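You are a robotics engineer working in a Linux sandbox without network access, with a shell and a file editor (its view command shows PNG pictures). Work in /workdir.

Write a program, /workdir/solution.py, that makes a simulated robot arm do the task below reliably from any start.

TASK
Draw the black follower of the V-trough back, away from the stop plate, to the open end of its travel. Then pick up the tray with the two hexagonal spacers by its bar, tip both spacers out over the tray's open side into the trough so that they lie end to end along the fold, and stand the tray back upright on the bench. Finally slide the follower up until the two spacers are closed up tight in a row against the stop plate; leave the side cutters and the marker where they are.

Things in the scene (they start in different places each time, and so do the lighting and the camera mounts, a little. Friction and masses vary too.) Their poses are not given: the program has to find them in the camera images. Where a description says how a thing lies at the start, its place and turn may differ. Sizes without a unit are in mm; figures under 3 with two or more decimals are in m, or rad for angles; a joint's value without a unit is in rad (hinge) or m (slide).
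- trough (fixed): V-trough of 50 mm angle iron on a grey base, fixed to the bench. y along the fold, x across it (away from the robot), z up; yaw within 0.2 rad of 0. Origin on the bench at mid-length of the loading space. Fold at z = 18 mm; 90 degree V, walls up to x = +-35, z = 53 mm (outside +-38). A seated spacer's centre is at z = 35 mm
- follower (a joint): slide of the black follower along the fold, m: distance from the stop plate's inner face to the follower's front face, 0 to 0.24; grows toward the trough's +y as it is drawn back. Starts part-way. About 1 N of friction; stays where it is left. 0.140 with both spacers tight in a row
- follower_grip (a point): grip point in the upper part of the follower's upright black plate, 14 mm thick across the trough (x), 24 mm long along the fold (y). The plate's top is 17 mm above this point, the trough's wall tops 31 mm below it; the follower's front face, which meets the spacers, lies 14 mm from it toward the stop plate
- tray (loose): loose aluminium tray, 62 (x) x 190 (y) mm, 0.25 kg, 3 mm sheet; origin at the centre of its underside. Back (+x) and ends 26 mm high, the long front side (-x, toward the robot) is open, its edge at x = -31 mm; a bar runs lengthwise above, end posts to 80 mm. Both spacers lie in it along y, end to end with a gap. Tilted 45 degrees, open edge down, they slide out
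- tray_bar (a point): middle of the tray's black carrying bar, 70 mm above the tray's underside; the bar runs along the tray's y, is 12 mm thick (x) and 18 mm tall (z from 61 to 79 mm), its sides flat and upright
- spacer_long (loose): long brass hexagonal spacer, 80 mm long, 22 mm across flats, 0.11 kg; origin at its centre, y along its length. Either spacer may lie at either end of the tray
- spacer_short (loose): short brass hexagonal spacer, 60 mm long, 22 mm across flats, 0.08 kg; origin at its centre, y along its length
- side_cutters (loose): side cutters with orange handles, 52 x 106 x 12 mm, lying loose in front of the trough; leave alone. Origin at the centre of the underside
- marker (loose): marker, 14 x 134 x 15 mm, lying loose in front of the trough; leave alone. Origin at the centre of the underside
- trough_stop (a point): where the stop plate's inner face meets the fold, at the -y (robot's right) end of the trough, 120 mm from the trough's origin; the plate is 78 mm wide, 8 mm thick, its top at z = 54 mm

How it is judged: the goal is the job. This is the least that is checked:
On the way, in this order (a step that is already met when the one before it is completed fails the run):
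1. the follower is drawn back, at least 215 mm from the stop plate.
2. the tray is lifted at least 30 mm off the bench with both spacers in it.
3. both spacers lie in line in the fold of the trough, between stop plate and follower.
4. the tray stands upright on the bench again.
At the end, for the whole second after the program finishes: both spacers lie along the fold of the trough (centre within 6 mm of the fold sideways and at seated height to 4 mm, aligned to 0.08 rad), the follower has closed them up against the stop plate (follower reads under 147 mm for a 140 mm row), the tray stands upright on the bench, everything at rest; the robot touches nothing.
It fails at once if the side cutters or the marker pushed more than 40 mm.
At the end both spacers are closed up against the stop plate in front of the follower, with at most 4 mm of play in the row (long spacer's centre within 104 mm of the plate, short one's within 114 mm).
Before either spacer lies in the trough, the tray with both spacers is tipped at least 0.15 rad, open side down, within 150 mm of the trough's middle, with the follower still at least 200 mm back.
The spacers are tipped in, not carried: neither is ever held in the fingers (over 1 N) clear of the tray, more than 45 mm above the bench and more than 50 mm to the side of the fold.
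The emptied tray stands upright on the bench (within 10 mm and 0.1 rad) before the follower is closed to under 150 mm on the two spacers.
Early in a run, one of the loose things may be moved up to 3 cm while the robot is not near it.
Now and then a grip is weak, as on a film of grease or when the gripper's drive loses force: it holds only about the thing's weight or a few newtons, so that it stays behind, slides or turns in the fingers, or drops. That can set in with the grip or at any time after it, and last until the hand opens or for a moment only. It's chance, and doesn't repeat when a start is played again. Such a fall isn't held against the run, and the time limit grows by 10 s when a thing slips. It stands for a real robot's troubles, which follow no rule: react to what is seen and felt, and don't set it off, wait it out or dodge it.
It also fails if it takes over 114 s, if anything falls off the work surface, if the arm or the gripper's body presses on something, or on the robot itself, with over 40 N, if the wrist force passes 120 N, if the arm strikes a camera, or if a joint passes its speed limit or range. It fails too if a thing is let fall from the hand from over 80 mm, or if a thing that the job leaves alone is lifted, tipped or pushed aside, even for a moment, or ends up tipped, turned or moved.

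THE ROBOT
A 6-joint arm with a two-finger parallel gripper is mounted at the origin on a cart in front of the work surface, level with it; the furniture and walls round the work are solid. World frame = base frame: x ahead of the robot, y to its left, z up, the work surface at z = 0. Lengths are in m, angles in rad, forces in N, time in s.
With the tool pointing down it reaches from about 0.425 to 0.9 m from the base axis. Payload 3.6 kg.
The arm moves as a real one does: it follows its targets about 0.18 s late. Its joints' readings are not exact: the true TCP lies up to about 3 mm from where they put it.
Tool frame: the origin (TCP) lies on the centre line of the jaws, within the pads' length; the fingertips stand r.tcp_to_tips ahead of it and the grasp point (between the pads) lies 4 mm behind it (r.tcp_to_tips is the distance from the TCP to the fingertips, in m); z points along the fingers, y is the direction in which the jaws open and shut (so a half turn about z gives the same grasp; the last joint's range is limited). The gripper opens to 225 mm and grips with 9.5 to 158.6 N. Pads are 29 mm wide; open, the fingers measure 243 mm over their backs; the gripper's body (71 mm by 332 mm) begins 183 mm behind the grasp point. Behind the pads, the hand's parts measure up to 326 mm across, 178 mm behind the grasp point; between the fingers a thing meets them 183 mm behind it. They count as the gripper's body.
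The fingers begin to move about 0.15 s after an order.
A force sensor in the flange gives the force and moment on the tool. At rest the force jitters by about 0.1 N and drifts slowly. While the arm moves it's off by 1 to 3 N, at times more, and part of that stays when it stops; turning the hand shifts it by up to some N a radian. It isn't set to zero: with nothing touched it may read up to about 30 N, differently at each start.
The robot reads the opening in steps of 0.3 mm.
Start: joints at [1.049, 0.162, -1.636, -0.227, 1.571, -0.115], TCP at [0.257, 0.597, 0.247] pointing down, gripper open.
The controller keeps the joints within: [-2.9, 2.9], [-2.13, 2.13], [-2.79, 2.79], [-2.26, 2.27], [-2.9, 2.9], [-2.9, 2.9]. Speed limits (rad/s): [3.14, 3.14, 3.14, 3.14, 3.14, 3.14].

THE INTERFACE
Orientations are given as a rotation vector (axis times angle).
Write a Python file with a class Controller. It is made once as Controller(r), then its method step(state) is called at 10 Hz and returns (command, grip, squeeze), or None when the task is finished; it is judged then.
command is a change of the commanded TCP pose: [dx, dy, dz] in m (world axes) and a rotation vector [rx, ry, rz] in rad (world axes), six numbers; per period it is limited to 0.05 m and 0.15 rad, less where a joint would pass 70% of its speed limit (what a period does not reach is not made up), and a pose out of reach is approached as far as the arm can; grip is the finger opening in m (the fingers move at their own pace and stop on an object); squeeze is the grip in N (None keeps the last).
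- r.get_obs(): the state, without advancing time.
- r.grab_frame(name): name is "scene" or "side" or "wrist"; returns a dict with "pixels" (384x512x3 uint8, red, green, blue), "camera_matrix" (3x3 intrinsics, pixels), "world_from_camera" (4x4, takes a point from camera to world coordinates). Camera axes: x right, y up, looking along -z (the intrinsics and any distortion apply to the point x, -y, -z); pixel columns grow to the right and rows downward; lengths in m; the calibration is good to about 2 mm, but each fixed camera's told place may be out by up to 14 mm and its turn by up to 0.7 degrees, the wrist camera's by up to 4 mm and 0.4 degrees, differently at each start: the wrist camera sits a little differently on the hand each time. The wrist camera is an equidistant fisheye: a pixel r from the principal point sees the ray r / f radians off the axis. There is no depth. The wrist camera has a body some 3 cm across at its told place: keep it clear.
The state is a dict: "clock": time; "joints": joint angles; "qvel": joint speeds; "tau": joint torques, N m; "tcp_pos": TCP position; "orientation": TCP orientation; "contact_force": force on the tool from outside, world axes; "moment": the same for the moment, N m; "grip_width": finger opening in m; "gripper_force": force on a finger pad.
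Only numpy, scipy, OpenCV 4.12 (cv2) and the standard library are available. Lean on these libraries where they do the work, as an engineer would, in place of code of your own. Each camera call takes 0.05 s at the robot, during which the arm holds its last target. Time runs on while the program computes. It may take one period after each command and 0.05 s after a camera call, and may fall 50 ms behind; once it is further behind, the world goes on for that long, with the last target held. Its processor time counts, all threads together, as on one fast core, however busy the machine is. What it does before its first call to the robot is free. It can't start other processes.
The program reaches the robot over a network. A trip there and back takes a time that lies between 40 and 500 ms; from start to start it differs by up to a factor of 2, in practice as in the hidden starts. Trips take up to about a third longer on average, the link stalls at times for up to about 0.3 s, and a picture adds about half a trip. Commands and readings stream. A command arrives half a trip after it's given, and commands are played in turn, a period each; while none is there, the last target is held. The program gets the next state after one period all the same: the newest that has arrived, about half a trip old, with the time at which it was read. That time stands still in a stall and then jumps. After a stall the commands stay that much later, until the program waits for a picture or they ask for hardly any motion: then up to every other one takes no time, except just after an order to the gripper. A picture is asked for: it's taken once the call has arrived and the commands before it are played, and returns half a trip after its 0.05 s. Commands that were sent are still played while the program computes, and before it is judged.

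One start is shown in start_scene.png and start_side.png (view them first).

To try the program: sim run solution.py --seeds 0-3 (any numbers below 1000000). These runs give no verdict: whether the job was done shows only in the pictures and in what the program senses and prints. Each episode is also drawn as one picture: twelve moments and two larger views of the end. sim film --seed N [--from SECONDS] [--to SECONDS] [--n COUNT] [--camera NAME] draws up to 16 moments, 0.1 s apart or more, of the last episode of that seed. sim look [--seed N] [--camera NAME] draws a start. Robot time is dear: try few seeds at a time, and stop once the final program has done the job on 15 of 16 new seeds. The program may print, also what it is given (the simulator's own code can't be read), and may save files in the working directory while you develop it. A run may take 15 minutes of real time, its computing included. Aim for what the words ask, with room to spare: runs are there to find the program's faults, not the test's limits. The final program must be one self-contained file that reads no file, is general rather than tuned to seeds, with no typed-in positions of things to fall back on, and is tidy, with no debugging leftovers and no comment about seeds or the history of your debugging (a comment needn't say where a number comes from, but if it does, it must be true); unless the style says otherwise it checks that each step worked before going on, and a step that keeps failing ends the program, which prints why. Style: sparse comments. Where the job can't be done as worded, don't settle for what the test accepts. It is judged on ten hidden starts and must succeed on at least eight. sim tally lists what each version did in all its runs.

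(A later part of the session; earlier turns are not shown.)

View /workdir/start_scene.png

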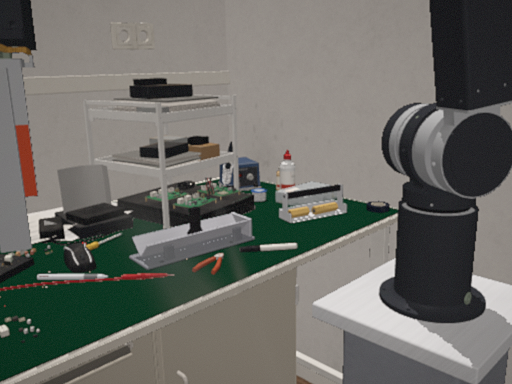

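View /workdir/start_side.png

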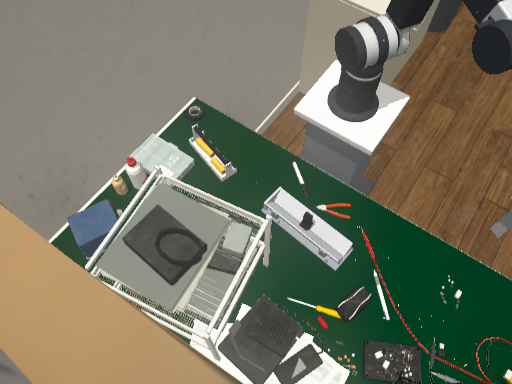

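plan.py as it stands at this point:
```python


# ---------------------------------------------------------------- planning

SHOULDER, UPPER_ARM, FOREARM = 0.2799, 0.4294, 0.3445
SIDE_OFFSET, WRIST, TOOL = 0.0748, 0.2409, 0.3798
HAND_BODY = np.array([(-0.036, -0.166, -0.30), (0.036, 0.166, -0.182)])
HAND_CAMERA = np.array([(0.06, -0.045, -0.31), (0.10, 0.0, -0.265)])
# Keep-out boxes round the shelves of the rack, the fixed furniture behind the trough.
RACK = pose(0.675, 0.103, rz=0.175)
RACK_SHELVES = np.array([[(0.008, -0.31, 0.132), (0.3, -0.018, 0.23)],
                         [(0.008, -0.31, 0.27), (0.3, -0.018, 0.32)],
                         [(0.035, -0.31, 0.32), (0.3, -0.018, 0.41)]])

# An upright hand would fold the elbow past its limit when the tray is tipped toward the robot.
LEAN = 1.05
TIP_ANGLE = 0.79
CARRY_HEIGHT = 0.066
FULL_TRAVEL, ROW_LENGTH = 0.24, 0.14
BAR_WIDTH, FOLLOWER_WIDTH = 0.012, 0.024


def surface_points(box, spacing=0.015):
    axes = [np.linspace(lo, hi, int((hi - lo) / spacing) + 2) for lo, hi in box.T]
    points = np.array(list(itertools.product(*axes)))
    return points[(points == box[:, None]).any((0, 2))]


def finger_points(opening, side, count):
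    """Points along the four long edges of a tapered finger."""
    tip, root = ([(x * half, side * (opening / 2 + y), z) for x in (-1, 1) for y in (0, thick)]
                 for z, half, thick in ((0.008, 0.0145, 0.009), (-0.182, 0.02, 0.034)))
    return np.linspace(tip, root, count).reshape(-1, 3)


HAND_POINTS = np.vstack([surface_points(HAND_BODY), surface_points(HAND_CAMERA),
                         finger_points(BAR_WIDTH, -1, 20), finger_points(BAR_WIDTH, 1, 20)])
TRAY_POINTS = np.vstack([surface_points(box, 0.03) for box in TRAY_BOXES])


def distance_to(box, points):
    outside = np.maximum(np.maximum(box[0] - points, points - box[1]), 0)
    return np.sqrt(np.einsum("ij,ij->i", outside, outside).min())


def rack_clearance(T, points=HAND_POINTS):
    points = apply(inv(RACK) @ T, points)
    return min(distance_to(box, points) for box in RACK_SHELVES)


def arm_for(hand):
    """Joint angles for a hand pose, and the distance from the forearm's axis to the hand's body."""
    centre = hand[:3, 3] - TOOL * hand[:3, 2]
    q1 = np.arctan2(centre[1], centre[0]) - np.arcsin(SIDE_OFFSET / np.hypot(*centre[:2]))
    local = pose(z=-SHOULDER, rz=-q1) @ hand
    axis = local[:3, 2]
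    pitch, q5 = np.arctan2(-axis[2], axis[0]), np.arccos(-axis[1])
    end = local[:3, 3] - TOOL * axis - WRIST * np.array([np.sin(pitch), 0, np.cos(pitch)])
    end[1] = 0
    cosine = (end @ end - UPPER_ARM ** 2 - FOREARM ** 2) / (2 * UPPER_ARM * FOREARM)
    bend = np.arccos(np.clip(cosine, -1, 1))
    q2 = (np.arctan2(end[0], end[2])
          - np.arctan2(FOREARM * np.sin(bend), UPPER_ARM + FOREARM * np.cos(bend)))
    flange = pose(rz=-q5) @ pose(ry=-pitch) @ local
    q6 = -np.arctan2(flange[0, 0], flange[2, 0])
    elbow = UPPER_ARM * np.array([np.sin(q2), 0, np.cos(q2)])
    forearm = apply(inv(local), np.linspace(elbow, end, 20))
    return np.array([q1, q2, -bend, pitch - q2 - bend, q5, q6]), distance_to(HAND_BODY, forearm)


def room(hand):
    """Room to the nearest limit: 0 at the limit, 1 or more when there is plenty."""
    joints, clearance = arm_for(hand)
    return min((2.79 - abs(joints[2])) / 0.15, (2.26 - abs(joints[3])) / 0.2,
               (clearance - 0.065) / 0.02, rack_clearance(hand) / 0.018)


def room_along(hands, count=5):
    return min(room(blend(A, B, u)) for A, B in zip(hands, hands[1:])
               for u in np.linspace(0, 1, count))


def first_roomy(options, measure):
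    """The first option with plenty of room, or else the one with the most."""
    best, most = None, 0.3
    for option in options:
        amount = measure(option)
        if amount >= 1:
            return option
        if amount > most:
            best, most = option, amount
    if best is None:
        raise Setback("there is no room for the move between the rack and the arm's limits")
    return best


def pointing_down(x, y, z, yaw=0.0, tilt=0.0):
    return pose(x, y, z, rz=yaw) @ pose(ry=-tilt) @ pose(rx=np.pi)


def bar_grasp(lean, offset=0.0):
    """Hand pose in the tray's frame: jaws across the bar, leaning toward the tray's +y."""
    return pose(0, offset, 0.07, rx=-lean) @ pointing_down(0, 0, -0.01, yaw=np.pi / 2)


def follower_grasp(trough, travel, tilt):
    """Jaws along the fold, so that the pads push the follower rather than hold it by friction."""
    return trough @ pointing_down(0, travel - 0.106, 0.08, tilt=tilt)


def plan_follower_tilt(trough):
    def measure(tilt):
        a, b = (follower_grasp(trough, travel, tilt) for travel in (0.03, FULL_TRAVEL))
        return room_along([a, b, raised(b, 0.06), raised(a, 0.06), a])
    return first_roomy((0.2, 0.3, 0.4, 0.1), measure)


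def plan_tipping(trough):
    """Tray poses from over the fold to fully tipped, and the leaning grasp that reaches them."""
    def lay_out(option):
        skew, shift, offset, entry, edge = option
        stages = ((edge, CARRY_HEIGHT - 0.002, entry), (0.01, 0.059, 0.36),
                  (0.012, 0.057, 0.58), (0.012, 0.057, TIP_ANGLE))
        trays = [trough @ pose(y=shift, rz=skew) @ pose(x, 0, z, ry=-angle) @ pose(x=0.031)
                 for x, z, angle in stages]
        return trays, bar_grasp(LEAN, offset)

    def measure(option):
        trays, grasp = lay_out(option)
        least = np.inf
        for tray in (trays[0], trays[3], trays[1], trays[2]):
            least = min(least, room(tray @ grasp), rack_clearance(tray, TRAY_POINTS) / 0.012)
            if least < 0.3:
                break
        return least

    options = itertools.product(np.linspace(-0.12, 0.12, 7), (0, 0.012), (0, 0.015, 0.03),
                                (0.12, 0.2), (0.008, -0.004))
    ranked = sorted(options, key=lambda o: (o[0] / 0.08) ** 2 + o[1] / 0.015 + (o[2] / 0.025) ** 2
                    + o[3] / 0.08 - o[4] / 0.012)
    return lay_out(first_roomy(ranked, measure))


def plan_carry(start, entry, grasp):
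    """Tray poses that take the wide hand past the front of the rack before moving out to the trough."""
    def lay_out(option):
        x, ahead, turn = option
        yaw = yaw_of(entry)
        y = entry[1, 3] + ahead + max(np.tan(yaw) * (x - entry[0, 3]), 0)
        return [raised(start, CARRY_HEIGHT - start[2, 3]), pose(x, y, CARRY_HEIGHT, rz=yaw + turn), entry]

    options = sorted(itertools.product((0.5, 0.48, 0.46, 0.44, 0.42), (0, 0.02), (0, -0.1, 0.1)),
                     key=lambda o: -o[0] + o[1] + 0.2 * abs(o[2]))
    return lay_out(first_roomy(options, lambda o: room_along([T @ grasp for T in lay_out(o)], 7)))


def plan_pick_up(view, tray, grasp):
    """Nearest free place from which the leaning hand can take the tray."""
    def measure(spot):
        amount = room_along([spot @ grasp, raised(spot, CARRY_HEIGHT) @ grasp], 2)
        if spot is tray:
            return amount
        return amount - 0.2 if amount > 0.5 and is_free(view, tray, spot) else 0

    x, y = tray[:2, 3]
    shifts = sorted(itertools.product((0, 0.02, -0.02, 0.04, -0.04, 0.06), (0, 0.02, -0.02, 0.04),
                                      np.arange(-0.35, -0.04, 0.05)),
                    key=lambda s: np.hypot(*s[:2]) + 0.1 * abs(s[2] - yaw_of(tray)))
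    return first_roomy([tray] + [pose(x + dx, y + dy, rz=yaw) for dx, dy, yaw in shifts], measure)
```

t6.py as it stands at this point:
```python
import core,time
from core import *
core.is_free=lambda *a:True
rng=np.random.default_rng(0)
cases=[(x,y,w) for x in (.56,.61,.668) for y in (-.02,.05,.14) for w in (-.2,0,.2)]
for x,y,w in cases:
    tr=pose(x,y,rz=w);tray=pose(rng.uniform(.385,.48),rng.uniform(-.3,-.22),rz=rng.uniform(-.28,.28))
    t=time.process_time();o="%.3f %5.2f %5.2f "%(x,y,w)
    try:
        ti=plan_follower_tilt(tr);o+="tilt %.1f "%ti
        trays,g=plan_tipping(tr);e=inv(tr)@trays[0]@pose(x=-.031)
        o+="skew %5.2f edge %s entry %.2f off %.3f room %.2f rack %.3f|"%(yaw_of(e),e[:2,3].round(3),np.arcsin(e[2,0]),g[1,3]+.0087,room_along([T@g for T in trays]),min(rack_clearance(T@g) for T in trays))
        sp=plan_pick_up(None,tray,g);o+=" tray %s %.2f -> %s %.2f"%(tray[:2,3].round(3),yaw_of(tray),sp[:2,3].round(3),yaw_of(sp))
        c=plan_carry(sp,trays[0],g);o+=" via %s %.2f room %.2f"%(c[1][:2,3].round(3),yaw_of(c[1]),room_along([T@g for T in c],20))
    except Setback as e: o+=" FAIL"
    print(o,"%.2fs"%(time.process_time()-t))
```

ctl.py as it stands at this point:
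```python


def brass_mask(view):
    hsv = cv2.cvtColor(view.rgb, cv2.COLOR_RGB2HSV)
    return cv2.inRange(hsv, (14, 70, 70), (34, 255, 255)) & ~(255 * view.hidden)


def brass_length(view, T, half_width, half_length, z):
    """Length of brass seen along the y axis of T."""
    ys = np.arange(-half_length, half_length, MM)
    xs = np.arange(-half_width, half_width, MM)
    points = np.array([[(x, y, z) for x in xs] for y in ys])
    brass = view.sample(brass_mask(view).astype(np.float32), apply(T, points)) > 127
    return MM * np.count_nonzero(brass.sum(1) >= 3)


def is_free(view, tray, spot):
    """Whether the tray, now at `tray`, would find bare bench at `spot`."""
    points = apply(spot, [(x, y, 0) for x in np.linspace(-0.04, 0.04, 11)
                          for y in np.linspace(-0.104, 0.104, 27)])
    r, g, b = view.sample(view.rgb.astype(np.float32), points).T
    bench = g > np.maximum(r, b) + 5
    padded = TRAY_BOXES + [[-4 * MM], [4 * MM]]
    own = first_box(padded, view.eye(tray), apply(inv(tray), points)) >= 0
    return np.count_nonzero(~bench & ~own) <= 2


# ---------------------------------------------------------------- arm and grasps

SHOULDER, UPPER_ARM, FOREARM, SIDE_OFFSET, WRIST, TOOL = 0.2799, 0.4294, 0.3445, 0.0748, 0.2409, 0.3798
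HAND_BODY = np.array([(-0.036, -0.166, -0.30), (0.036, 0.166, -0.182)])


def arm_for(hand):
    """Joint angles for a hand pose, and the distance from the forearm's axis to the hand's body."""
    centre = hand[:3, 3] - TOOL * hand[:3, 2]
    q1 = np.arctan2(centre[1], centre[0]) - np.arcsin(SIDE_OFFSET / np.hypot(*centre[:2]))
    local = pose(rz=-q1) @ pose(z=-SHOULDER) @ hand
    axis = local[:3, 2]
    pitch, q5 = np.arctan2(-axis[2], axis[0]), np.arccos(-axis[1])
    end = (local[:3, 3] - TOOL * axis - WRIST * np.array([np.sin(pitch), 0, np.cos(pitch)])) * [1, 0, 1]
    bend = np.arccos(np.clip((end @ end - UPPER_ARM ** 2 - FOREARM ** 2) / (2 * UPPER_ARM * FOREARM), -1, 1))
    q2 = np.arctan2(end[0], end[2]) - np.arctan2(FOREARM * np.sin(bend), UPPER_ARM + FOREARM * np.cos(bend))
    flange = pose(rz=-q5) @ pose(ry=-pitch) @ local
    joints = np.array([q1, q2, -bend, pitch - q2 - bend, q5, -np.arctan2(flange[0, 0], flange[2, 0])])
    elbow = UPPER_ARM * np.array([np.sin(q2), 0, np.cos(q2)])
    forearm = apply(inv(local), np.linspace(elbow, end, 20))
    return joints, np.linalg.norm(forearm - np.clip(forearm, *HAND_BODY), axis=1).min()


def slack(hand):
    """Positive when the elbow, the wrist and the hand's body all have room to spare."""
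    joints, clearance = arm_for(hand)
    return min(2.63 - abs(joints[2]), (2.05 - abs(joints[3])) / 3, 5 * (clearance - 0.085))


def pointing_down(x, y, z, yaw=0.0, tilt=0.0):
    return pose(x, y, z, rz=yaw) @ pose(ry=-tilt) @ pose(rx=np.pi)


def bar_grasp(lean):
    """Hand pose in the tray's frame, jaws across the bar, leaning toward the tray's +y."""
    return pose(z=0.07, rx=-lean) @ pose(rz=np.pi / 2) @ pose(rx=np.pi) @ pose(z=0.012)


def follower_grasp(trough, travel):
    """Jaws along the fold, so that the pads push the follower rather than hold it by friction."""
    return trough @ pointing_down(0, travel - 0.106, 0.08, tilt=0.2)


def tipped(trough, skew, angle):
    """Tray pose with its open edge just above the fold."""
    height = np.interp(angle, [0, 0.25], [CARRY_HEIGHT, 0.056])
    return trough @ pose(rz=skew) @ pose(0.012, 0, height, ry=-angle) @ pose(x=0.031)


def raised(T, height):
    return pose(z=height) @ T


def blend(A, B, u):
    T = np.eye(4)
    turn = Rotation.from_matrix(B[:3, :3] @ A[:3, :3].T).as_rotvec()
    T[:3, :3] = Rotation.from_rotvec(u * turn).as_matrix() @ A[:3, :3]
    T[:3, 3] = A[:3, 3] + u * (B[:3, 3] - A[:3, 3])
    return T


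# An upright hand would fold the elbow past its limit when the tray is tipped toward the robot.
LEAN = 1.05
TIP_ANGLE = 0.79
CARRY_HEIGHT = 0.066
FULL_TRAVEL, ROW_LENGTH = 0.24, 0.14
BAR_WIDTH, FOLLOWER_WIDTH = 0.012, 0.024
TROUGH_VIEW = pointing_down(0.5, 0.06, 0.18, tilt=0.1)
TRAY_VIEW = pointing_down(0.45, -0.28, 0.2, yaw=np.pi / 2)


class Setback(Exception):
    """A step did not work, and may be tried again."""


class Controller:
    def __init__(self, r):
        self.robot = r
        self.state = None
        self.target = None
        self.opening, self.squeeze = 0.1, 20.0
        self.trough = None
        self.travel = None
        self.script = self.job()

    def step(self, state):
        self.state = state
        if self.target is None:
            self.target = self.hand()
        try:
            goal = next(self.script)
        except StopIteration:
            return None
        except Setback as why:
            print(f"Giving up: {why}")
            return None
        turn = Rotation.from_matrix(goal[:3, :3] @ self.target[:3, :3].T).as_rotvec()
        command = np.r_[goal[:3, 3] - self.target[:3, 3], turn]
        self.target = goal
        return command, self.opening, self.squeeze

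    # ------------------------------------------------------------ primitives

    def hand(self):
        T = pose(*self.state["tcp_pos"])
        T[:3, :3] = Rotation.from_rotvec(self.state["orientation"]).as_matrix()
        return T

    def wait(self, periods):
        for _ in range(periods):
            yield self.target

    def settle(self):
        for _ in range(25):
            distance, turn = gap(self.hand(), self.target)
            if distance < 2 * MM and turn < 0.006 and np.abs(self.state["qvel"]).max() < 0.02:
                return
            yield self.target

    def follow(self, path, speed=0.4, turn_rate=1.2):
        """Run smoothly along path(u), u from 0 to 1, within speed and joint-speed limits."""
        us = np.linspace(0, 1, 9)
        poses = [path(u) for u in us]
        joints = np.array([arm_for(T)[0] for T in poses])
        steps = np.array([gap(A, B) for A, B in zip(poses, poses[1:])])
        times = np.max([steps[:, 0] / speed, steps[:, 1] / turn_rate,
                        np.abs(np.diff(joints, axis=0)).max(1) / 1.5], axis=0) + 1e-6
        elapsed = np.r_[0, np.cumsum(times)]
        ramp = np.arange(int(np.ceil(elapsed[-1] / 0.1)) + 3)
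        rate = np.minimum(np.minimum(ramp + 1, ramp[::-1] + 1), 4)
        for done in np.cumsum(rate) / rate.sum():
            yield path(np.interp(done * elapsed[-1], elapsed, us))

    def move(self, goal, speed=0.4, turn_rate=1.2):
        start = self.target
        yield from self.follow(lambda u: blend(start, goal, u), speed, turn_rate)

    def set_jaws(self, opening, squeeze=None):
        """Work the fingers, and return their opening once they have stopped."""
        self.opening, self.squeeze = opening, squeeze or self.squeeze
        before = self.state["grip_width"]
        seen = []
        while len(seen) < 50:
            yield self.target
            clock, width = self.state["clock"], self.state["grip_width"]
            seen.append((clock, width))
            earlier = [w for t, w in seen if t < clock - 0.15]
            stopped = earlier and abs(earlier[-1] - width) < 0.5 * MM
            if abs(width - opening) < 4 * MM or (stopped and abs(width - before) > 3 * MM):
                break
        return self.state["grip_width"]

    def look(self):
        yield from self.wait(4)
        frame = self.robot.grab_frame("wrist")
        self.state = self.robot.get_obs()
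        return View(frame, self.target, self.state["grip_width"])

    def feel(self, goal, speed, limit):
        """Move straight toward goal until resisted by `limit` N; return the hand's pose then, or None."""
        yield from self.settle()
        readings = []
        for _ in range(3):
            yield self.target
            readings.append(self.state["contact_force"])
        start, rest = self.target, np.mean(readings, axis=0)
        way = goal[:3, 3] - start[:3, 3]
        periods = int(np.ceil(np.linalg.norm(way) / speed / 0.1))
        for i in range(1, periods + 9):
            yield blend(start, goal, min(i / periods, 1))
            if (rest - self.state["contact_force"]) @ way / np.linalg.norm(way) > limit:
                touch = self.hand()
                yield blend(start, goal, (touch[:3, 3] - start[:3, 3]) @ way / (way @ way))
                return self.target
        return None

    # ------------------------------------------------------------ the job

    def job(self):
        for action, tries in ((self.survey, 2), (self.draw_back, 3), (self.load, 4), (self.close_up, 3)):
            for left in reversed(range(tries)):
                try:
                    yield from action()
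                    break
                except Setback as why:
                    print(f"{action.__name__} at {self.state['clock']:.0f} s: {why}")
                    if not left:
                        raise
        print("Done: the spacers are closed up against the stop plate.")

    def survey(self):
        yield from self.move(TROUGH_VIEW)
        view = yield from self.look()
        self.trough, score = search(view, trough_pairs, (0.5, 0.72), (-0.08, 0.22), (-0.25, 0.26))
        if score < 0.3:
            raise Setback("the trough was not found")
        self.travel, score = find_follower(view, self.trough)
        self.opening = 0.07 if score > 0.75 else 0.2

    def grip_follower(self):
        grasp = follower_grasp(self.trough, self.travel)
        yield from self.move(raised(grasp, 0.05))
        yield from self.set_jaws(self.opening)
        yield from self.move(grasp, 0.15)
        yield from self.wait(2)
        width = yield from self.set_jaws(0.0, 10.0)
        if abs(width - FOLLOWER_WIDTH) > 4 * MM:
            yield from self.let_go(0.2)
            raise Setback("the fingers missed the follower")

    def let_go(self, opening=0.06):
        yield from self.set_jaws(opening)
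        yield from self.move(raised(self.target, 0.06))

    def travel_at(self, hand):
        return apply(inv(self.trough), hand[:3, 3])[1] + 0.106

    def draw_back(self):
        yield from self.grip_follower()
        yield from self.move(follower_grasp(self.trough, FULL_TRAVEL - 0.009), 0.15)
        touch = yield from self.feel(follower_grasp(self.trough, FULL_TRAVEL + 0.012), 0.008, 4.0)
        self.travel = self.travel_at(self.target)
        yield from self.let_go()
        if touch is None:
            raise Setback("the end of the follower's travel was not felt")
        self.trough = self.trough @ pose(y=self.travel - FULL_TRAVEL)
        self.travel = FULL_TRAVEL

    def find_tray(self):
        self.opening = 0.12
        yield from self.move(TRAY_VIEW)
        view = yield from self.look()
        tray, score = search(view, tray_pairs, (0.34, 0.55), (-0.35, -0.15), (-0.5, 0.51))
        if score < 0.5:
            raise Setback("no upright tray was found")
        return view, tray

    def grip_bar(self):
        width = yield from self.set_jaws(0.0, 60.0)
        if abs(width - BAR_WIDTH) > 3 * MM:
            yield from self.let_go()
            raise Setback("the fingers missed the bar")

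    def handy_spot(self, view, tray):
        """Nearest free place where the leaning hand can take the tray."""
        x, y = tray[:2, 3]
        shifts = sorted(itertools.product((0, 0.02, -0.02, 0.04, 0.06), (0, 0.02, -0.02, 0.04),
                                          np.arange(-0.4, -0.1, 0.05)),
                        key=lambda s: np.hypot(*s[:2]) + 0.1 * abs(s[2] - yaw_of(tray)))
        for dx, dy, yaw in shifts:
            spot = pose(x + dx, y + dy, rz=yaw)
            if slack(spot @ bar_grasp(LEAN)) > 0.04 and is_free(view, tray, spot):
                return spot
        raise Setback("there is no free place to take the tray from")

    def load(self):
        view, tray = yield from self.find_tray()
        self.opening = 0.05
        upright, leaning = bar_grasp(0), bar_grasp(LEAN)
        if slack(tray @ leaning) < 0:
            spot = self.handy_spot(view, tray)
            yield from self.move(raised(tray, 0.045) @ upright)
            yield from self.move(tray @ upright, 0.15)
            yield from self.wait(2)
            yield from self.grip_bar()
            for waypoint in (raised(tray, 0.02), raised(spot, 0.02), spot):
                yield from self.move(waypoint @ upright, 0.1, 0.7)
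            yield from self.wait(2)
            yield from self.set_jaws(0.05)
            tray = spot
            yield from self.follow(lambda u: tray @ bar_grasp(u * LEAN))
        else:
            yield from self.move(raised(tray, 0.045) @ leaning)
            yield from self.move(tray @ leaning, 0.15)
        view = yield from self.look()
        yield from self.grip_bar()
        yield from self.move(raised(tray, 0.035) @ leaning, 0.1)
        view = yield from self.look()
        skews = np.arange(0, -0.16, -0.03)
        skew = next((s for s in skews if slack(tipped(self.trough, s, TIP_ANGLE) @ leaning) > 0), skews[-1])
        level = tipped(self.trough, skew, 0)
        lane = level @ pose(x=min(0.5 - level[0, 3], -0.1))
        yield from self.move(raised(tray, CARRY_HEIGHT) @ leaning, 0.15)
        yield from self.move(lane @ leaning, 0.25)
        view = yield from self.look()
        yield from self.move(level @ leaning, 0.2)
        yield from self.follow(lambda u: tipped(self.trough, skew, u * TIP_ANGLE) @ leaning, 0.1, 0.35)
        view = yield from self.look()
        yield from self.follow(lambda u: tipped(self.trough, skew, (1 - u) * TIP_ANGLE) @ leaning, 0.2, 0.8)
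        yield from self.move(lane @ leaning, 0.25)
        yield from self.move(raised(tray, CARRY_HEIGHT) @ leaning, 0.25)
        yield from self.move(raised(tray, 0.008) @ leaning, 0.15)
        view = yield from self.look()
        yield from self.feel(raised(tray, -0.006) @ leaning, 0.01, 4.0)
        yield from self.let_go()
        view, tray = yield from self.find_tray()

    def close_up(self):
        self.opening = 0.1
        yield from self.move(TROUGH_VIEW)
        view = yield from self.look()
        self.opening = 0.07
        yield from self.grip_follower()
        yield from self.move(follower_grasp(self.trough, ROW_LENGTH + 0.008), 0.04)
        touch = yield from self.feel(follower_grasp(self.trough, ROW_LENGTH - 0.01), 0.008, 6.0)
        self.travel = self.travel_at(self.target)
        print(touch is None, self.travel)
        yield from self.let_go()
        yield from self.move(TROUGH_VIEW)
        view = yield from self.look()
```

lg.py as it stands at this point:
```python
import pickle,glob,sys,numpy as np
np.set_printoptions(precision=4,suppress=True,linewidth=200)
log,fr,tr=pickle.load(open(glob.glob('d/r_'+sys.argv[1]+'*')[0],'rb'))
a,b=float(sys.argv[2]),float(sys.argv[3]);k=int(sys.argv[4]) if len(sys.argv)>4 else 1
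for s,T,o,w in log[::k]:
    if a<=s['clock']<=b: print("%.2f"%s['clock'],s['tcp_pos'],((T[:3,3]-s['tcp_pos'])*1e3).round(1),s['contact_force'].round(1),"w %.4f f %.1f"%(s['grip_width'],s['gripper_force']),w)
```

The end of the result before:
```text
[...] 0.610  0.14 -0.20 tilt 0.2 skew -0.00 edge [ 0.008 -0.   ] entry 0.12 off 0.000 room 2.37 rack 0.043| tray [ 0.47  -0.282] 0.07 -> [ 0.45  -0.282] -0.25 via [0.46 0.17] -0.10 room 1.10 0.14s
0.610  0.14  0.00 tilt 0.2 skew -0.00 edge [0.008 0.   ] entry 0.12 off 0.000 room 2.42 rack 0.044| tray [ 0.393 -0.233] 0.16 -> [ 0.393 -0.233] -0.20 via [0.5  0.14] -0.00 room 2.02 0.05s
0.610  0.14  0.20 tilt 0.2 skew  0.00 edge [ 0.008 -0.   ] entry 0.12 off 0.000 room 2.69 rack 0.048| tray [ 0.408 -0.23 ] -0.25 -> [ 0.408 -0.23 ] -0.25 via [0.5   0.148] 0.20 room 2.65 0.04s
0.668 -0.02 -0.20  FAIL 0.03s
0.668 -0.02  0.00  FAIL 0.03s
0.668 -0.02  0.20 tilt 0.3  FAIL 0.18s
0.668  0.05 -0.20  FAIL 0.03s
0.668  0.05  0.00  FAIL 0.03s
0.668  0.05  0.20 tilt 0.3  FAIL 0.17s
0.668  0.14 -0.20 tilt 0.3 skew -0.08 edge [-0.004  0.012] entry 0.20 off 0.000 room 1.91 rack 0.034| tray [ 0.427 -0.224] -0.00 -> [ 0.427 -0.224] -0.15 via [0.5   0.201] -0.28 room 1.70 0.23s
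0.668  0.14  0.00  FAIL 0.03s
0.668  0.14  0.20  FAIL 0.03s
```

```bash
cd /workdir; python3 - <<'E'
s=open('plan.py').read()
a=s.index("def plan_tipping");b=s.index("def plan_carry")
s=s[:a]+'''def plan_tipping(trough):
    """Tray poses from just tilted to fully tipped, and the leaning grasp that reaches them.

    The open edge is kept just beyond the fold. Where the rack is in the way, the tray is skewed or
    shifted a little, or its edge only advances as the tilt takes the fingers away from the rack.
    """
    def lay_out(skew, shift, offset):
        grasp, trays, cost = bar_grasp(LEAN, offset), [], 0
        frame, edge = trough @ pose(y=shift, rz=skew), EDGE_PAST_FOLD
        for angle, weight in ((TIP_ANGLE, 300), (0.6, 300), (0.45, 300), (0.3, 200), (0.15, 30)):
            while True:
                height = np.interp(edge - max(0.3 - angle, 0) / 10, [-0.004, 0.008], [0.064, 0.057])
                tray = frame @ pose(edge, 0, height, ry=-angle) @ pose(x=0.031)
                clearance = min(rack_clearance(tray @ grasp), rack_clearance(tray, TRAY_POINTS) + 0.004)
                if clearance >= RACK_MARGIN:
                    break
                edge -= max(RACK_MARGIN - clearance, 0.002)
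                if edge < -0.05:
                    return np.inf, None
            spare = room(tray @ grasp)
            if spare < 0.3:
                return np.inf, None
            cost += weight * (EDGE_PAST_FOLD - edge) + 10 * max(1 - spare, 0)
            trays.insert(0, tray)
        return cost, (trays, grasp)

    def oddness(option):
        return sum((value / scale) ** 2 for value, scale in zip(option, (0.07, 0.014, 0.025)))

    least, best = np.inf, None
    options = itertools.product(np.linspace(-0.12, 0.12, 7), (0, 0.012), (0, 0.015, 0.03))
    for option in sorted(options, key=oddness):
        if oddness(option) > least:
            break
        cost, plan = lay_out(*option)
        if cost + oddness(option) < least:
            least, best = cost + oddness(option), plan
    if best is None:
        raise Setback("there is no room to tip the tray between the rack and the arm's limits")
    return best


'''+s[b:]
s=s.replace("rack_clearance(hand) / 0.018","rack_clearance(hand) / RACK_MARGIN")
s=s.replace('''(0.3, -0.018, 0.23)],
''','''(0.3, -0.018, 0.17)],
                         [(0.022, -0.31, 0.17), (0.3, -0.018, 0.23)],
''').replace('''0.41)]])
''','''0.41)]])
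RACK_MARGIN = 0.012
''').replace("CARRY_HEIGHT = 0.066","CARRY_HEIGHT = 0.066\nEDGE_PAST_FOLD = 0.012")
s=s.replace("room_along([a, b, raised(b, 0.06), raised(a, 0.06), a])","room_along([a, b, backed_off(b), backed_off(a), a], 7)")
s=s.replace('''def bar_grasp''','''def backed_off(hand):
    return hand @ pose(z=-0.055)


def bar_grasp''').replace("(0.2, 0.3, 0.4, 0.1)","(0.2, 0.3, 0.4)").replace("pointing_down(0, travel","pointing_down(-0.002, travel")
open('plan.py','w').write(s)
t=open('t6.py').read().replace("(.56,.61,.668)","(.56,.62,.645,.665)").replace("(-.02,.05,.14)","(-.02,.03,.08,.14)")
t=t.replace('''edge %s entry %.2f off''','''edge %s y %.3f off''').replace("e[:2,3].round(3),np.arcsin(e[2,0])","[int(round(1e3*(inv(tr)@T@pose(x=-.031))[0,3])) for T in trays],e[1,3]")
open('t6.py','w').write(t)
E
cat vis.py plan.py > core.py; python3 t6.py
```

```text
0.560 -0.02 -0.20 tilt 0.2 skew  0.04 edge [-4, 12, 12, 12, 12] y 0.012 off 0.015 room 1.05 rack 0.013| tray [ 0.446 -0.278] -0.26 -> [ 0.446 -0.278] -0.26 via [0.46  0.008] -0.16 room 1.05 0.18s
0.560 -0.02  0.00 tilt 0.2 skew -0.00 edge [12, 12, 12, 12, 12] y 0.000 off 0.000 room 1.25 rack 0.015| tray [ 0.387 -0.235] 0.23 -> [ 0.387 -0.235] -0.20 via [ 0.5  -0.02] -0.00 room 1.25 0.06s
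0.560 -0.02  0.20 tilt 0.2 skew -0.04 edge [12, 12, 12, 12, 12] y -0.000 off 0.015 room 1.24 rack 0.060| tray [ 0.443 -0.242] 0.02 -> [ 0.443 -0.242] -0.15 via [ 0.5   -0.013] 0.16 room 1.62 0.06s
0.560  0.03 -0.20 tilt 0.2 skew -0.00 edge [12, 12, 12, 12, 12] y -0.000 off 0.000 room 1.90 rack 0.023| tray [ 0.474 -0.235] -0.28 -> [ 0.474 -0.235] -0.20 via [0.44  0.054] -0.10 room 1.39 0.17s
0.560  0.03  0.00 tilt 0.2 skew -0.00 edge [12, 12, 12, 12, 12] y 0.000 off 0.000 room 3.34 rack 0.064| tray [ 0.466 -0.297] 0.13 -> [ 0.466 -0.297] -0.30 via [0.46 0.03] -0.00 room 1.45 0.10s
0.560  0.03  0.20 tilt 0.2 skew  0.00 edge [12, 12, 12, 12, 12] y 0.000 off 0.000 room 1.38 rack 0.082| tray [ 0.402 -0.231] 0.02 -> [ 0.402 -0.231] -0.15 via [0.5   0.038] 0.20 room 1.54 0.05s
0.560  0.08 -0.20 tilt 0.2 skew -0.00 edge [12, 12, 12, 12, 12] y -0.000 off 0.000 room 5.76 rack 0.069| tray [ 0.413 -0.266] -0.26 -> [ 0.413 -0.266] -0.26 via [0.5   0.092] -0.20 room 1.37 0.05s
0.560  0.08  0.00 tilt 0.2 skew -0.00 edge [12, 12, 12, 12, 12] y 0.000 off 0.000 room 4.50 rack 0.075| tray [ 0.397 -0.246] 0.08 -> [ 0.397 -0.246] -0.20 via [0.5  0.08] -0.00 room 1.66 0.06s
0.560  0.08  0.20 tilt 0.2 skew  0.00 edge [12, 12, 12, 12, 12] y 0.000 off 0.000 room 2.11 rack 0.077| tray [ 0.443 -0.269] 0.28 -> [ 0.443 -0.269] -0.25 via [0.5   0.088] 0.20 room 1.67 0.06s
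0.560  0.14 -0.20 tilt 0.2 skew -0.00 edge [12, 12, 12, 12, 12] y -0.000 off 0.000 room 5.98 rack 0.087| tray [ 0.478 -0.245] 0.08 -> [ 0.478 -0.245] -0.20 via [0.42  0.168] -0.20 room 0.89 0.18s
0.560  0.14  0.00 tilt 0.2 skew -0.00 edge [12, 12, 12, 12, 12] y 0.000 off 0.000 room 5.90 rack 0.085| tray [ 0.45  -0.269] -0.20 -> [ 0.45  -0.269] -0.20 via [0.5  0.14] -0.00 room 1.22 0.05s
0.560  0.14  0.20 tilt 0.2 skew  0.00 edge [12, 12, 12, 12, 12] y 0.000 off 0.000 room 3.40 rack 0.086| tray [ 0.454 -0.258] -0.11 -> [ 0.454 -0.258] -0.20 via [0.5   0.148] 0.20 room 1.41 0.06s
0.620 -0.02 -0.20 tilt 0.2 skew  0.08 edge [-5, 12, 12, 12, 12] y -0.000 off 0.030 room 1.10 rack 0.013| tray [ 0.431 -0.229] 0.24 -> [ 0.431 -0.229] -0.05 via [ 0.5   -0.006] -0.12 room 1.13 0.20s
0.620 -0.02  0.00 tilt 0.2 skew  0.04 edge [12, 12, 12, 12, 12] y 0.000 off 0.000 room 1.04 rack 0.012| tray [ 0.419 -0.254] -0.10 -> [ 0.419 -0.254] -0.20 via [ 0.5   -0.018] 0.04 room 1.04 0.07s
0.620 -0.02  0.20 tilt 0.2 skew -0.04 edge [12, 12, 12, 12, 12] y -0.000 off 0.015 room 1.14 rack 0.026| tray [ 0.441 -0.273] -0.06 -> [ 0.441 -0.273] -0.20 via [ 0.5   -0.013] 0.16 room 1.40 0.06s
0.620  0.03 -0.20 tilt 0.2 skew -0.00 edge [-4, 12, 12, 12, 12] y -0.000 off 0.000 room 1.11 rack 0.013| tray [ 0.47  -0.282] 0.07 -> [ 0.47  -0.282] -0.25 via [0.46  0.062] -0.10 room 0.87 0.14s
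0.620  0.03  0.00 tilt 0.2 skew -0.00 edge [12, 12, 12, 12, 12] y 0.000 off 0.000 room 1.00 rack 0.012| tray [ 0.393 -0.233] 0.16 -> [ 0.393 -0.233] -0.20 via [0.5  0.03] -0.00 room 1.00 0.06s
0.620  0.03  0.20 tilt 0.2 skew  0.00 edge [12, 12, 12, 12, 12] y 0.000 off 0.000 room 1.57 rack 0.022| tray [ 0.408 -0.23 ] -0.25 -> [ 0.408 -0.23 ] -0.25 via [0.5   0.038] 0.20 room 1.85 0.05s
0.620  0.08 -0.20 tilt 0.2 skew -0.00 edge [10, 12, 12, 12, 12] y 0.000 off 0.000 room 1.12 rack 0.013| tray [ 0.417 -0.288] -0.03 -> [ 0.417 -0.288] -0.30 via [0.5   0.104] -0.10 room 1.12 0.07s
0.620  0.08  0.00 tilt 0.2 skew -0.00 edge [12, 12, 12, 12, 12] y 0.000 off 0.000 room 1.28 rack 0.015| tray [ 0.461 -0.282] -0.25 -> [ 0.461 -0.282] -0.25 via [0.5  0.08] 0.10 room 1.27 0.06s
0.620  0.08  0.20 tilt 0.2 skew  0.00 edge [12, 12, 12, 12, 12] y 0.000 off 0.000 room 1.54 rack 0.019| tray [ 0.423 -0.284] -0.23 -> [ 0.423 -0.284] -0.23 via [0.5   0.088] 0.20 room 1.09 0.05s
0.620  0.14 -0.20 tilt 0.2 skew -0.00 edge [12, 12, 12, 12, 12] y -0.000 off 0.000 room 2.76 rack 0.033| tray [ 0.44  -0.276] 0.10 -> [ 0.44  -0.276] -0.25 via [0.5   0.164] -0.10 room 1.17 0.07s
0.620  0.14  0.00 tilt 0.2 skew -0.00 edge [12, 12, 12, 12, 12] y 0.000 off 0.000 room 3.02 rack 0.036| tray [ 0.404 -0.225] -0.08 -> [ 0.404 -0.225] -0.15 via [0.5  0.14] -0.00 room 1.71 0.05s
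0.620  0.14  0.20 tilt 0.2 skew  0.00 edge [12, 12, 12, 12, 12] y 0.000 off 0.000 room 3.60 rack 0.043| tray [ 0.395 -0.25 ] 0.24 -> [ 0.395 -0.25 ] -0.20 via [0.5   0.148] 0.20 room 1.57 0.05s
0.645 -0.02 -0.20 tilt 0.3 skew  0.12 edge [-42, -8, 10, 12, 12] y -0.005 off 0.015 room 1.01 rack 0.012| tray [ 0.427 -0.224] -0.00 -> [ 0.427 -0.224] -0.10 via [ 0.5   -0.008] -0.08 room 1.03 0.27s
0.645 -0.02  0.00 tilt 0.2 skew  0.08 edge [-8, 10, 12, 12, 12] y -0.001 off 0.000 room 1.05 rack 0.013| tray [ 0.425 -0.25 ] 0.28 -> [ 0.425 -0.25 ] -0.20 via [ 0.5   -0.018] 0.08 room 1.15 0.15s
0.645 -0.02  0.20 tilt 0.2 skew -0.04 edge [-1, 12, 12, 12, 12] y 0.000 off 0.015 room 1.15 rack 0.014| tray [ 0.475 -0.263] 0.14 -> [ 0.475 -0.263] -0.20 via [ 0.5   -0.015] 0.16 room 1.17 0.07s
0.645  0.03 -0.20 tilt 0.3 skew  0.12 edge [-20, -4, 10, 12, 12] y -0.002 off 0.000 room 1.01 rack 0.012| tray [ 0.432 -0.258] 0.16 -> [ 0.432 -0.258] -0.20 via [0.5   0.042] -0.08 room 1.16 0.25s
0.645  0.03  0.00 tilt 0.2 skew  0.04 edge [-13, 1, 12, 12, 12] y -0.001 off 0.000 room 1.15 rack 0.014| tray [ 0.424 -0.241] 0.12 -> [ 0.424 -0.241] -0.15 via [0.5   0.031] 0.04 room 1.16 0.18s
0.645  0.03  0.20 tilt 0.2 skew  0.00 edge [-4, 8, 12, 12, 12] y -0.000 off 0.000 room 1.17 rack 0.014| tray [ 0.474 -0.291] 0.13 -> [ 0.474 -0.291] -0.25 via [0.5   0.035] 0.20 room 1.17 0.09s
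0.645  0.08 -0.20 tilt 0.2 skew -0.00 edge [-9, 3, 12, 12, 12] y 0.012 off 0.015 room 1.12 rack 0.013| tray [ 0.473 -0.223] -0.27 -> [ 0.473 -0.223] -0.15 via [0.46 0.13] -0.10 room 1.12 0.26s
0.645  0.08  0.00 tilt 0.2 skew -0.00 edge [-7, 6, 12, 12, 12] y 0.000 off 0.015 room 1.06 rack 0.013| tray [ 0.467 -0.222] 0.26 -> [ 0.467 -0.222] -0.10 via [0.5  0.08] -0.00 room 1.06 0.13s
0.645  0.08  0.20 tilt 0.2 skew  0.00 edge [-2, 10, 12, 12, 12] y -0.000 off 0.030 room 1.05 rack 0.013| tray [ 0.399 -0.222] 0.22 -> [ 0.399 -0.222] -0.10 via [0.5   0.086] 0.20 room 1.05 0.14s
0.645  0.14 -0.20 tilt 0.2 skew -0.00 edge [12, 12, 12, 12, 12] y 0.000 off 0.000 room 1.78 rack 0.021| tray [ 0.463 -0.262] -0.15 -> [ 0.463 -0.262] -0.20 via [0.46  0.178] -0.20 room 0.99 0.08s
0.645  0.14  0.00 tilt 0.2 skew -0.00 edge [7, 12, 12, 12, 12] y 0.000 off 0.000 room 2.50 rack 0.030| tray [ 0.461 -0.226] -0.13 -> [ 0.461 -0.226] -0.13 via [0.5  0.14] -0.00 room 1.42 0.05s
0.645  0.14  0.20 tilt 0.2 skew -0.08 edge [-4, 10, 12, 12, 12] y 0.000 off 0.000 room 2.92 rack 0.035| tray [ 0.436 -0.265] 0.24 -> [ 0.436 -0.265] -0.20 via [0.5   0.143] 0.12 room 1.25 0.15s
0.665 -0.02 -0.20 tilt 0.4 skew  0.12 edge [-45, -29, -12, 2, 12] y -0.005 off 0.030 room 1.13 rack 0.014| tray [ 0.389 -0.241] 0.06 -> [ 0.389 -0.241] -0.15 via [ 0.5   -0.007] -0.08 room 1.16 0.33s
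0.665 -0.02  0.00 tilt 0.3 skew  0.08 edge [-27, -10, 6, 12, 12] y -0.002 off 0.000 room 1.15 rack 0.014| tray [ 0.388 -0.242] -0.27 -> [ 0.388 -0.242] -0.27 via [ 0.5  -0.02] 0.08 room 1.15 0.28s
0.665 -0.02  0.20 tilt 0.2 skew  0.00 edge [-15, -2, 10, 12, 12] y 0.012 off 0.030 room 1.01 rack 0.012| tray [ 0.457 -0.259] 0.24 -> [ 0.457 -0.259] -0.15 via [ 0.5   -0.005] 0.20 room 1.17 0.17s
0.665  0.03 -0.20 tilt 0.4 skew  0.12 edge [-38, -24, -10, 4, 12] y -0.005 off 0.000 room 1.01 rack 0.012| tray [ 0.391 -0.233] -0.24 -> [ 0.391 -0.233] -0.24 via [0.5   0.043] -0.08 room 1.01 0.29s
0.665  0.03  0.00 tilt 0.3 skew  0.04 edge [-32, -18, -4, 10, 12] y -0.001 off 0.000 room 1.00 rack 0.012| tray [ 0.418 -0.266] 0.26 -> [ 0.418 -0.266] -0.20 via [0.5  0.03] 0.04 room 1.09 0.33s
0.665  0.03  0.20 tilt 0.2 skew  0.04 edge [-20, -10, 1, 12, 12] y -0.001 off 0.030 room 1.02 rack 0.012| tray [ 0.438 -0.279] -0.14 -> [ 0.438 -0.279] -0.14 via [0.5   0.032] 0.24 room 1.05 0.22s
0.665  0.08 -0.20 tilt 0.3 skew  0.04 edge [-24, -13, 1, 12, 12] y 0.011 off 0.030 room 1.03 rack 0.012| tray [ 0.469 -0.282] -0.21 -> [ 0.469 -0.282] -0.21 via [0.44  0.128] -0.06 room 1.03 0.43s
0.665  0.08  0.00 tilt 0.3 skew -0.00 edge [-15, -4, 7, 12, 12] y 0.012 off 0.030 room 1.04 rack 0.013| tray [ 0.412 -0.253] 0.03 -> [ 0.412 -0.253] -0.10 via [0.5   0.092] -0.00 room 1.04 0.27s
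0.665  0.08  0.20 tilt 0.3 skew -0.08 edge [-13, -6, 8, 12, 12] y 0.013 off 0.030 room 1.26 rack 0.015| tray [ 0.462 -0.255] -0.12 -> [ 0.462 -0.255] -0.12 via [0.5   0.094] 0.12 room 1.26 0.30s
0.665  0.14 -0.20 tilt 0.2 skew -0.00 edge [1, 12, 12, 12, 12] y 0.000 off 0.000 room 1.84 rack 0.022| tray [ 0.424 -0.235] 0.07 -> [ 0.424 -0.235] -0.15 via [0.5   0.173] -0.20 room 1.44 0.06s
0.665  0.14  0.00 tilt 0.3 skew -0.04 edge [-11, -1, 12, 12, 12] y 0.000 off 0.000 room 2.41 rack 0.029| tray [ 0.476 -0.27 ] 0.03 -> [ 0.476 -0.25 ] -0.20 via [0.46  0.148] -0.04 room 0.92 0.27s
0.665  0.14  0.20 tilt 0.4 skew -0.12 edge [-20, -13, -5, 10, 12] y 0.002 off 0.000 room 2.68 rack 0.032| tray [ 0.441 -0.232] -0.20 -> [ 0.441 -0.232] -0.20 via [0.5   0.141] 0.08 room 2.02 0.34s
```

```bash
cd /workdir; sed -i 's/for travel in (0.03, FULL_TRAVEL)/for travel in (0, FULL_TRAVEL)/' plan.py; cat > ctl.py <<'E'


# ---------------------------------------------------------------- control

TROUGH_VIEW = pointing_down(0.5, 0.06, 0.18, tilt=0.1)
TRAY_VIEW = pointing_down(0.45, -0.28, 0.2, yaw=np.pi / 2)


class Slip(Setback):
    """The tray has moved in the fingers, or left them."""


class Controller:
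    def __init__(self, r):
        self.robot = r
        self.state = self.target = None
        self.opening, self.squeeze = 0.1, 20.0
        self.trough = self.travel = self.tilt = self.tipping = None
        self.holding = self.tipped = False
        self.script = self.job()

    def step(self, state):
        self.state = state
        if self.target is None:
            self.target = self.hand()
        try:
            goal = next(self.script)
        except StopIteration:
            return None
        except Setback as why:
            print(f"Giving up: {why}")
            return None
        command = np.r_[goal[:3, 3] - self.target[:3, 3], turn_between(self.target, goal)]
        self.target = goal
        return command, self.opening, self.squeeze

    # ------------------------------------------------------------ primitives

    def hand(self):
        return pose(*self.state["tcp_pos"], *self.state["orientation"])

    def wait(self, periods):
        for _ in range(periods):
            yield self.target

    def settle(self):
        for _ in range(25):
            distance, turn = gap(self.hand(), self.target)
            if distance < 2 * MM and turn < 0.006 and np.abs(self.state["qvel"]).max() < 0.02:
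                return
            yield self.target

    def move(self, *goals, speed=0.4, turn_rate=1.2):
        """Run smoothly through the goals, within speed and joint-speed limits."""
        stops = [self.target, *goals]
        poses = [blend(A, B, u / 6) for A, B in zip(stops, goals) for u in range(6)] + [goals[-1]]
        joints = np.array([arm_for(T)[0] for T in poses])
        steps = np.array([gap(A, B) for A, B in zip(poses, poses[1:])])
        times = np.max([steps[:, 0] / speed, steps[:, 1] / turn_rate,
                        np.abs(np.diff(joints, axis=0)).max(1) / 1.5], axis=0) + 1e-6
        elapsed = np.r_[0, np.cumsum(times)]
        ramp = np.arange(int(np.ceil(elapsed[-1] / 0.1)) + 3)
        rate = np.minimum(np.minimum(ramp + 1, ramp[::-1] + 1), 4)
        for done in np.cumsum(rate) / rate.sum():
            place = np.interp(done * elapsed[-1], elapsed, np.arange(len(poses)))
            i = min(int(place), len(poses) - 2)
            yield blend(poses[i], poses[i + 1], place - i)
            if self.holding and self.state["grip_width"] < BAR_WIDTH / 2:
                raise Slip("the tray fell from the fingers")

    def travel_to(self, goal):
        """Move with an empty hand, round the rack if need be."""
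        detours = [[pose(x=-back, z=0.03) @ end] for back in (0.05, 0.1, 0.15)
                   for end in (self.target, goal)]
        via = first_roomy([[]] + detours, lambda way: room_along([self.target, *way, goal], 10))
        for stop in [*via, goal]:
            yield from self.move(stop)

    def set_jaws(self, opening, squeeze=None):
        """Work the fingers, and return their opening once they have stopped."""
        self.opening, self.squeeze = opening, squeeze or self.squeeze
        before = self.state["grip_width"]
        seen = []
        while len(seen) < 50:
            yield self.target
            clock, width = self.state["clock"], self.state["grip_width"]
            seen.append((clock, width))
            earlier = [w for t, w in seen if t < clock - 0.15]
            stopped = earlier and abs(earlier[-1] - width) < 0.5 * MM
            if abs(width - opening) < 4 * MM or (stopped and abs(width - before) > 3 * MM):
                break
        return self.state["grip_width"]

    def let_go(self, opening=0.05):
        self.holding = False
        yield from self.set_jaws(opening)
        yield from self.move(backed_off(self.target))

    def look(self):
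        yield from self.wait(4)
        frame = self.robot.grab_frame("wrist")
        self.state = self.robot.get_obs()
        return View(frame, self.target, self.state["grip_width"])

    def feel(self, goal, speed, limit):
        """Move straight toward goal, and stop where `limit` N resist. Returns whether they did."""
        yield from self.settle()
        readings = []
        for _ in range(3):
            yield self.target
            readings.append(self.state["contact_force"])
        start, rest = self.target, np.mean(readings, axis=0)
        way = goal[:3, 3] - start[:3, 3]
        length = np.linalg.norm(way)
        periods = int(np.ceil(length / speed / 0.1))
        for i in range(1, periods + 9):
            yield blend(start, goal, min(i / periods, 1))
            if (rest - self.state["contact_force"]) @ way / length > limit:
                yield blend(start, goal, (self.state["tcp_pos"] - start[:3, 3]) @ way / length ** 2)
                return True
        return False

    # ------------------------------------------------------------ the job

    def job(self):
        for action, tries in ((self.survey, 2), (self.draw_back, 3), (self.load, 4), (self.close_up, 3)):
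            for left in reversed(range(tries)):
                try:
                    yield from action()
                    break
                except Setback as why:
                    print(f"{action.__name__} at {self.state['clock']:.0f} s: {why}")
                    if not left:
                        raise
        print("Done: the spacers are closed up against the stop plate.")

    def survey(self):
        yield from self.move(TROUGH_VIEW)
        view = yield from self.look()
        self.trough, score = search(view, trough_pairs, (0.5, 0.72), (-0.08, 0.22), (-0.25, 0.26))
        if score < 0.3:
            raise Setback("the trough was not found")
        self.tilt = plan_follower_tilt(self.trough)
        self.travel, score = find_follower(view, self.trough)
        # Wide jaws gather the follower in when dark clutter makes its place uncertain.
        self.opening = 0.07 if score > 0.75 else 0.2

    def at_follower(self, travel):
        return follower_grasp(self.trough, travel, self.tilt)

    def travel_reached(self):
        return apply(inv(self.trough), self.target[:3, 3])[1] + 0.106

    def grip_follower(self):
        grasp = self.at_follower(self.travel)
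        yield from self.travel_to(backed_off(grasp))
        yield from self.set_jaws(self.opening)
        yield from self.move(grasp, speed=0.15)
        width = yield from self.set_jaws(0.0, 10.0)
        if abs(width - FOLLOWER_WIDTH) > 4 * MM:
            yield from self.let_go(0.2)
            raise Setback("the fingers missed the follower")

    def draw_back(self):
        yield from self.grip_follower()
        yield from self.move(self.at_follower(FULL_TRAVEL - 0.008), speed=0.15)
        stopped = yield from self.feel(self.at_follower(FULL_TRAVEL + 0.012), 0.006, 4.0)
        self.travel = self.travel_reached()
        yield from self.let_go()
        if not stopped:
            raise Setback("the end of the follower's travel was not felt")
        print("end", self.travel)
        self.trough = self.trough @ pose(y=self.travel - FULL_TRAVEL)
        self.travel = FULL_TRAVEL
        self.tipping = plan_tipping(self.trough)

    def find_tray(self):
        self.opening = 0.1
        yield from self.travel_to(TRAY_VIEW)
        view = yield from self.look()
        tray, score = search(view, tray_pairs, (0.34, 0.55), (-0.35, -0.15), (-0.5, 0.51))
        print("tray", tray[:2, 3], yaw_of(tray), score, brass_length(view, tray, 0.034, 0.095, 0.018))
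        if score < 0.5:
            raise Setback("no upright tray was found")
        return view, tray

    def grip_bar(self):
        width = yield from self.set_jaws(0.0, 60.0)
        if abs(width - BAR_WIDTH) > 3 * MM:
            yield from self.let_go()
            raise Setback("the fingers missed the bar")
        self.holding = True

    def shift_tray(self, tray, spot):
        upright = bar_grasp(0)
        yield from self.move(backed_off(tray @ upright))
        yield from self.move(tray @ upright, speed=0.15)
        yield from self.grip_bar()
        yield from self.move(raised(tray, 0.02) @ upright, raised(spot, 0.02) @ upright, spot @ upright,
                             speed=0.08, turn_rate=0.7)
        self.holding = False
        yield from self.wait(2)
        yield from self.set_jaws(0.05)

    def tray_in_hand(self, expected):
        view = yield from self.look()
        tray, score = refine(view, tray_pairs, self.target @ expected, [0, 1, 2, 3, 5])
        held = inv(self.target) @ tray
        d = inv(expected) @ held
        print("held %.1f" % self.state["clock"], (d[:3, 3] * 1e3).round(1), turn_between(np.eye(4), d).round(3), round(float(score), 2))
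        return held

    def load(self):
        view, tray = yield from self.find_tray()
        trays, grasp = self.tipping
        spot = plan_pick_up(view, tray, grasp)
        carry = plan_carry(spot, trays[0], grasp)
        self.opening = 0.05
        if spot is tray:
            yield from self.travel_to(raised(tray, 0.045) @ grasp)
        else:
            yield from self.shift_tray(tray, spot)
        yield from self.move(spot @ grasp, speed=0.15)
        held = yield from self.tray_in_hand(inv(grasp))
        yield from self.grip_bar()
        yield from self.move(raised(spot, 0.035) @ grasp, speed=0.1)
        yield from self.tray_in_hand(held)
        yield from self.move(carry[0] @ grasp, speed=0.15)
        yield from self.move(carry[1] @ grasp, speed=0.25)
        yield from self.tray_in_hand(held)
        yield from self.move(carry[2] @ grasp, speed=0.15)
        yield from self.move(*[T @ grasp for T in trays[1:]], speed=0.06, turn_rate=0.3)
        yield from self.tray_in_hand(held)
        yield from self.move(*[T @ grasp for T in trays[-2::-1]], speed=0.15, turn_rate=0.7)
        yield from self.move(carry[1] @ grasp, speed=0.25)
        yield from self.move(carry[0] @ grasp, speed=0.25)
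        yield from self.move(raised(spot, 0.012) @ grasp, speed=0.15)
        yield from self.tray_in_hand(held)
        yield from self.move(raised(spot, 0.004) @ grasp, speed=0.05)
        yield from self.feel(raised(spot, -0.006) @ grasp, 0.006, 4.0)
        yield from self.let_go()
        view, tray = yield from self.find_tray()

    def close_up(self):
        self.opening = 0.07
        yield from self.grip_follower()
        yield from self.move(self.at_follower(ROW_LENGTH + 0.008), speed=0.04)
        stopped = yield from self.feel(self.at_follower(ROW_LENGTH - 0.01), 0.006, 6.0)
        self.travel = self.travel_reached()
        print("closed", stopped, self.travel)
        yield from self.let_go()
        yield from self.travel_to(TROUGH_VIEW)
        view = yield from self.look()
E
cat > hook.py <<'E'


import pickle
_C = Controller
class _R:
    def __init__(s, r, c): s.r=r; s.c=c
    def get_obs(s): return s.r.get_obs()
    def grab_frame(s, n):
        F=s.r.grab_frame(n); s.c.put(('f',s.c.state['clock'],F,s.c.target.copy(),s.c.state['grip_width'],s.c.where(),s.c.trough)); return F
class Controller(_C):
    def __init__(s, r):
        super().__init__(_R(r,s)); s.f=None; s.said=False
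    def where(s):
        g=s.script; o=[]
        while g is not None and g.gi_frame is not None:
            o.append(g.gi_code.co_name); g=g.gi_yieldfrom
        return '/'.join(o[1:])
    def put(s,x): pickle.dump(x,s.f); s.f.flush()
    def step(s, st):
        if s.f is None:
            n="%d"%(abs(st['contact_force'][0])*1e6%1e4); print('log',n); s.f=open("d/r_%s.pkl"%n,"wb")
        out=super().step(st)
        s.put(('s',st,s.target.copy(),s.opening,s.where()))
        if s.tipping is not None and not s.said:
            s.said=True; tr=s.trough; t,g=s.tipping; e=inv(tr)@t[0]
            print('trough',tr[:2,3].round(3),round(yaw_of(tr),2),'tilt',s.tilt,'skew %.2f off %.3f'%(yaw_of(e),g[1,3]+.0087),[int(round(1e3*(inv(tr)@T@pose(x=-.031))[0,3])) for T in t])
        return out
E
cat > lg.py <<'E'
import pickle,glob,sys,numpy as np,cv2
np.set_printoptions(precision=4,suppress=True,linewidth=200)
def load(n):
    L=[];F=[]
    with open('/workdir/d/r_%s.pkl'%n,'rb') as f:
        while 1:
            try: x=pickle.load(f)
            except Exception: break
            (L if x[0]=='s' else F).append(x[1:])
    return L,F
if __name__=="__main__":
  log,fr=load(sys.argv[1])
  if len(sys.argv)==2:
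    ims=[f[1]['pixels'][:300,:,::-1].copy() for f in fr]
    for i,f in zip(ims,fr): cv2.putText(i,"%.1f"%f[0],(5,295),0,.6,(0,255,255),2)
    while len(ims)%3: ims.append(ims[0]*0)
    cv2.imwrite('o.png',np.vstack([np.hstack(ims[i:i+3]) for i in range(0,len(ims),3)]))
    last=None
    for s,T,o,w in log:
        if w!=last: print("%.1f %s"%(s['clock'],w),end='; ');last=w
    sys.exit()
  a,b=float(sys.argv[2]),float(sys.argv[3]);k=int(sys.argv[4]) if len(sys.argv)>4 else 1
  for s,T,o,w in log[::k]:
    if a<=s['clock']<=b: print("%.2f"%s['clock'],s['tcp_pos'],((T[:3,3]-s['tcp_pos'])*1e3).round(1),s['contact_force'].round(1),s['moment'].round(2),"w %.4f f %.1f"%(s['grip_width'],s['gripper_force']),w)
E
cat > mk.sh <<'E'
cat vis.py plan.py > core.py; cat core.py ctl.py > solution.py; cat solution.py hook.py > dev.py
E
sh mk.sh; sim run dev.py --seeds 11
```

```text
seed 11: ran (60.67 s, 1.32 s of it while the program computed)
  peaks (forces smoothed over 0.04 s; joint_speed as a share of its limit): {'wrist_N': 24.6, 'joint_speed': 0.47}
  printed:
    log 1377
    end 0.23988379738159898
    trough [0.535 0.093] -0.18 tilt 0.2 skew 0.00 off 0.000 [12, 12, 12, 12, 12]
    tray [ 0.45521644 -0.35115113] 0.24545040730791493 0.6359841227531433 0.124
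    held 24.4 [ 2.  -1.7  1.6] [ 0.004 -0.     0.001] 0.79
    held 26.9 [-0.9  4.6 -3.1] [0.051 0.    0.001] 0.55
    held 30.4 [-0.3 11.8 13. ] [-0.039 -0.     0.01 ] 0.39
    held 34.8 [ 9.9  1.2 -2.1] [ 0.03 -0.    0.1 ] 0.16
    held 40.5 [-0.4  2.5 -1.8] [ 0.035 -0.     0.001] 0.6
    tray [ 0.45916586 -0.3139948 ] -0.2943498265177233 0.7894006371498108 0.0
    closed True 0.13991594080837383
    Done: the spacers are closed up against the stop plate.
seed 11 drawn, picture: /workdir/pics/film_18_11.png
1 run
```

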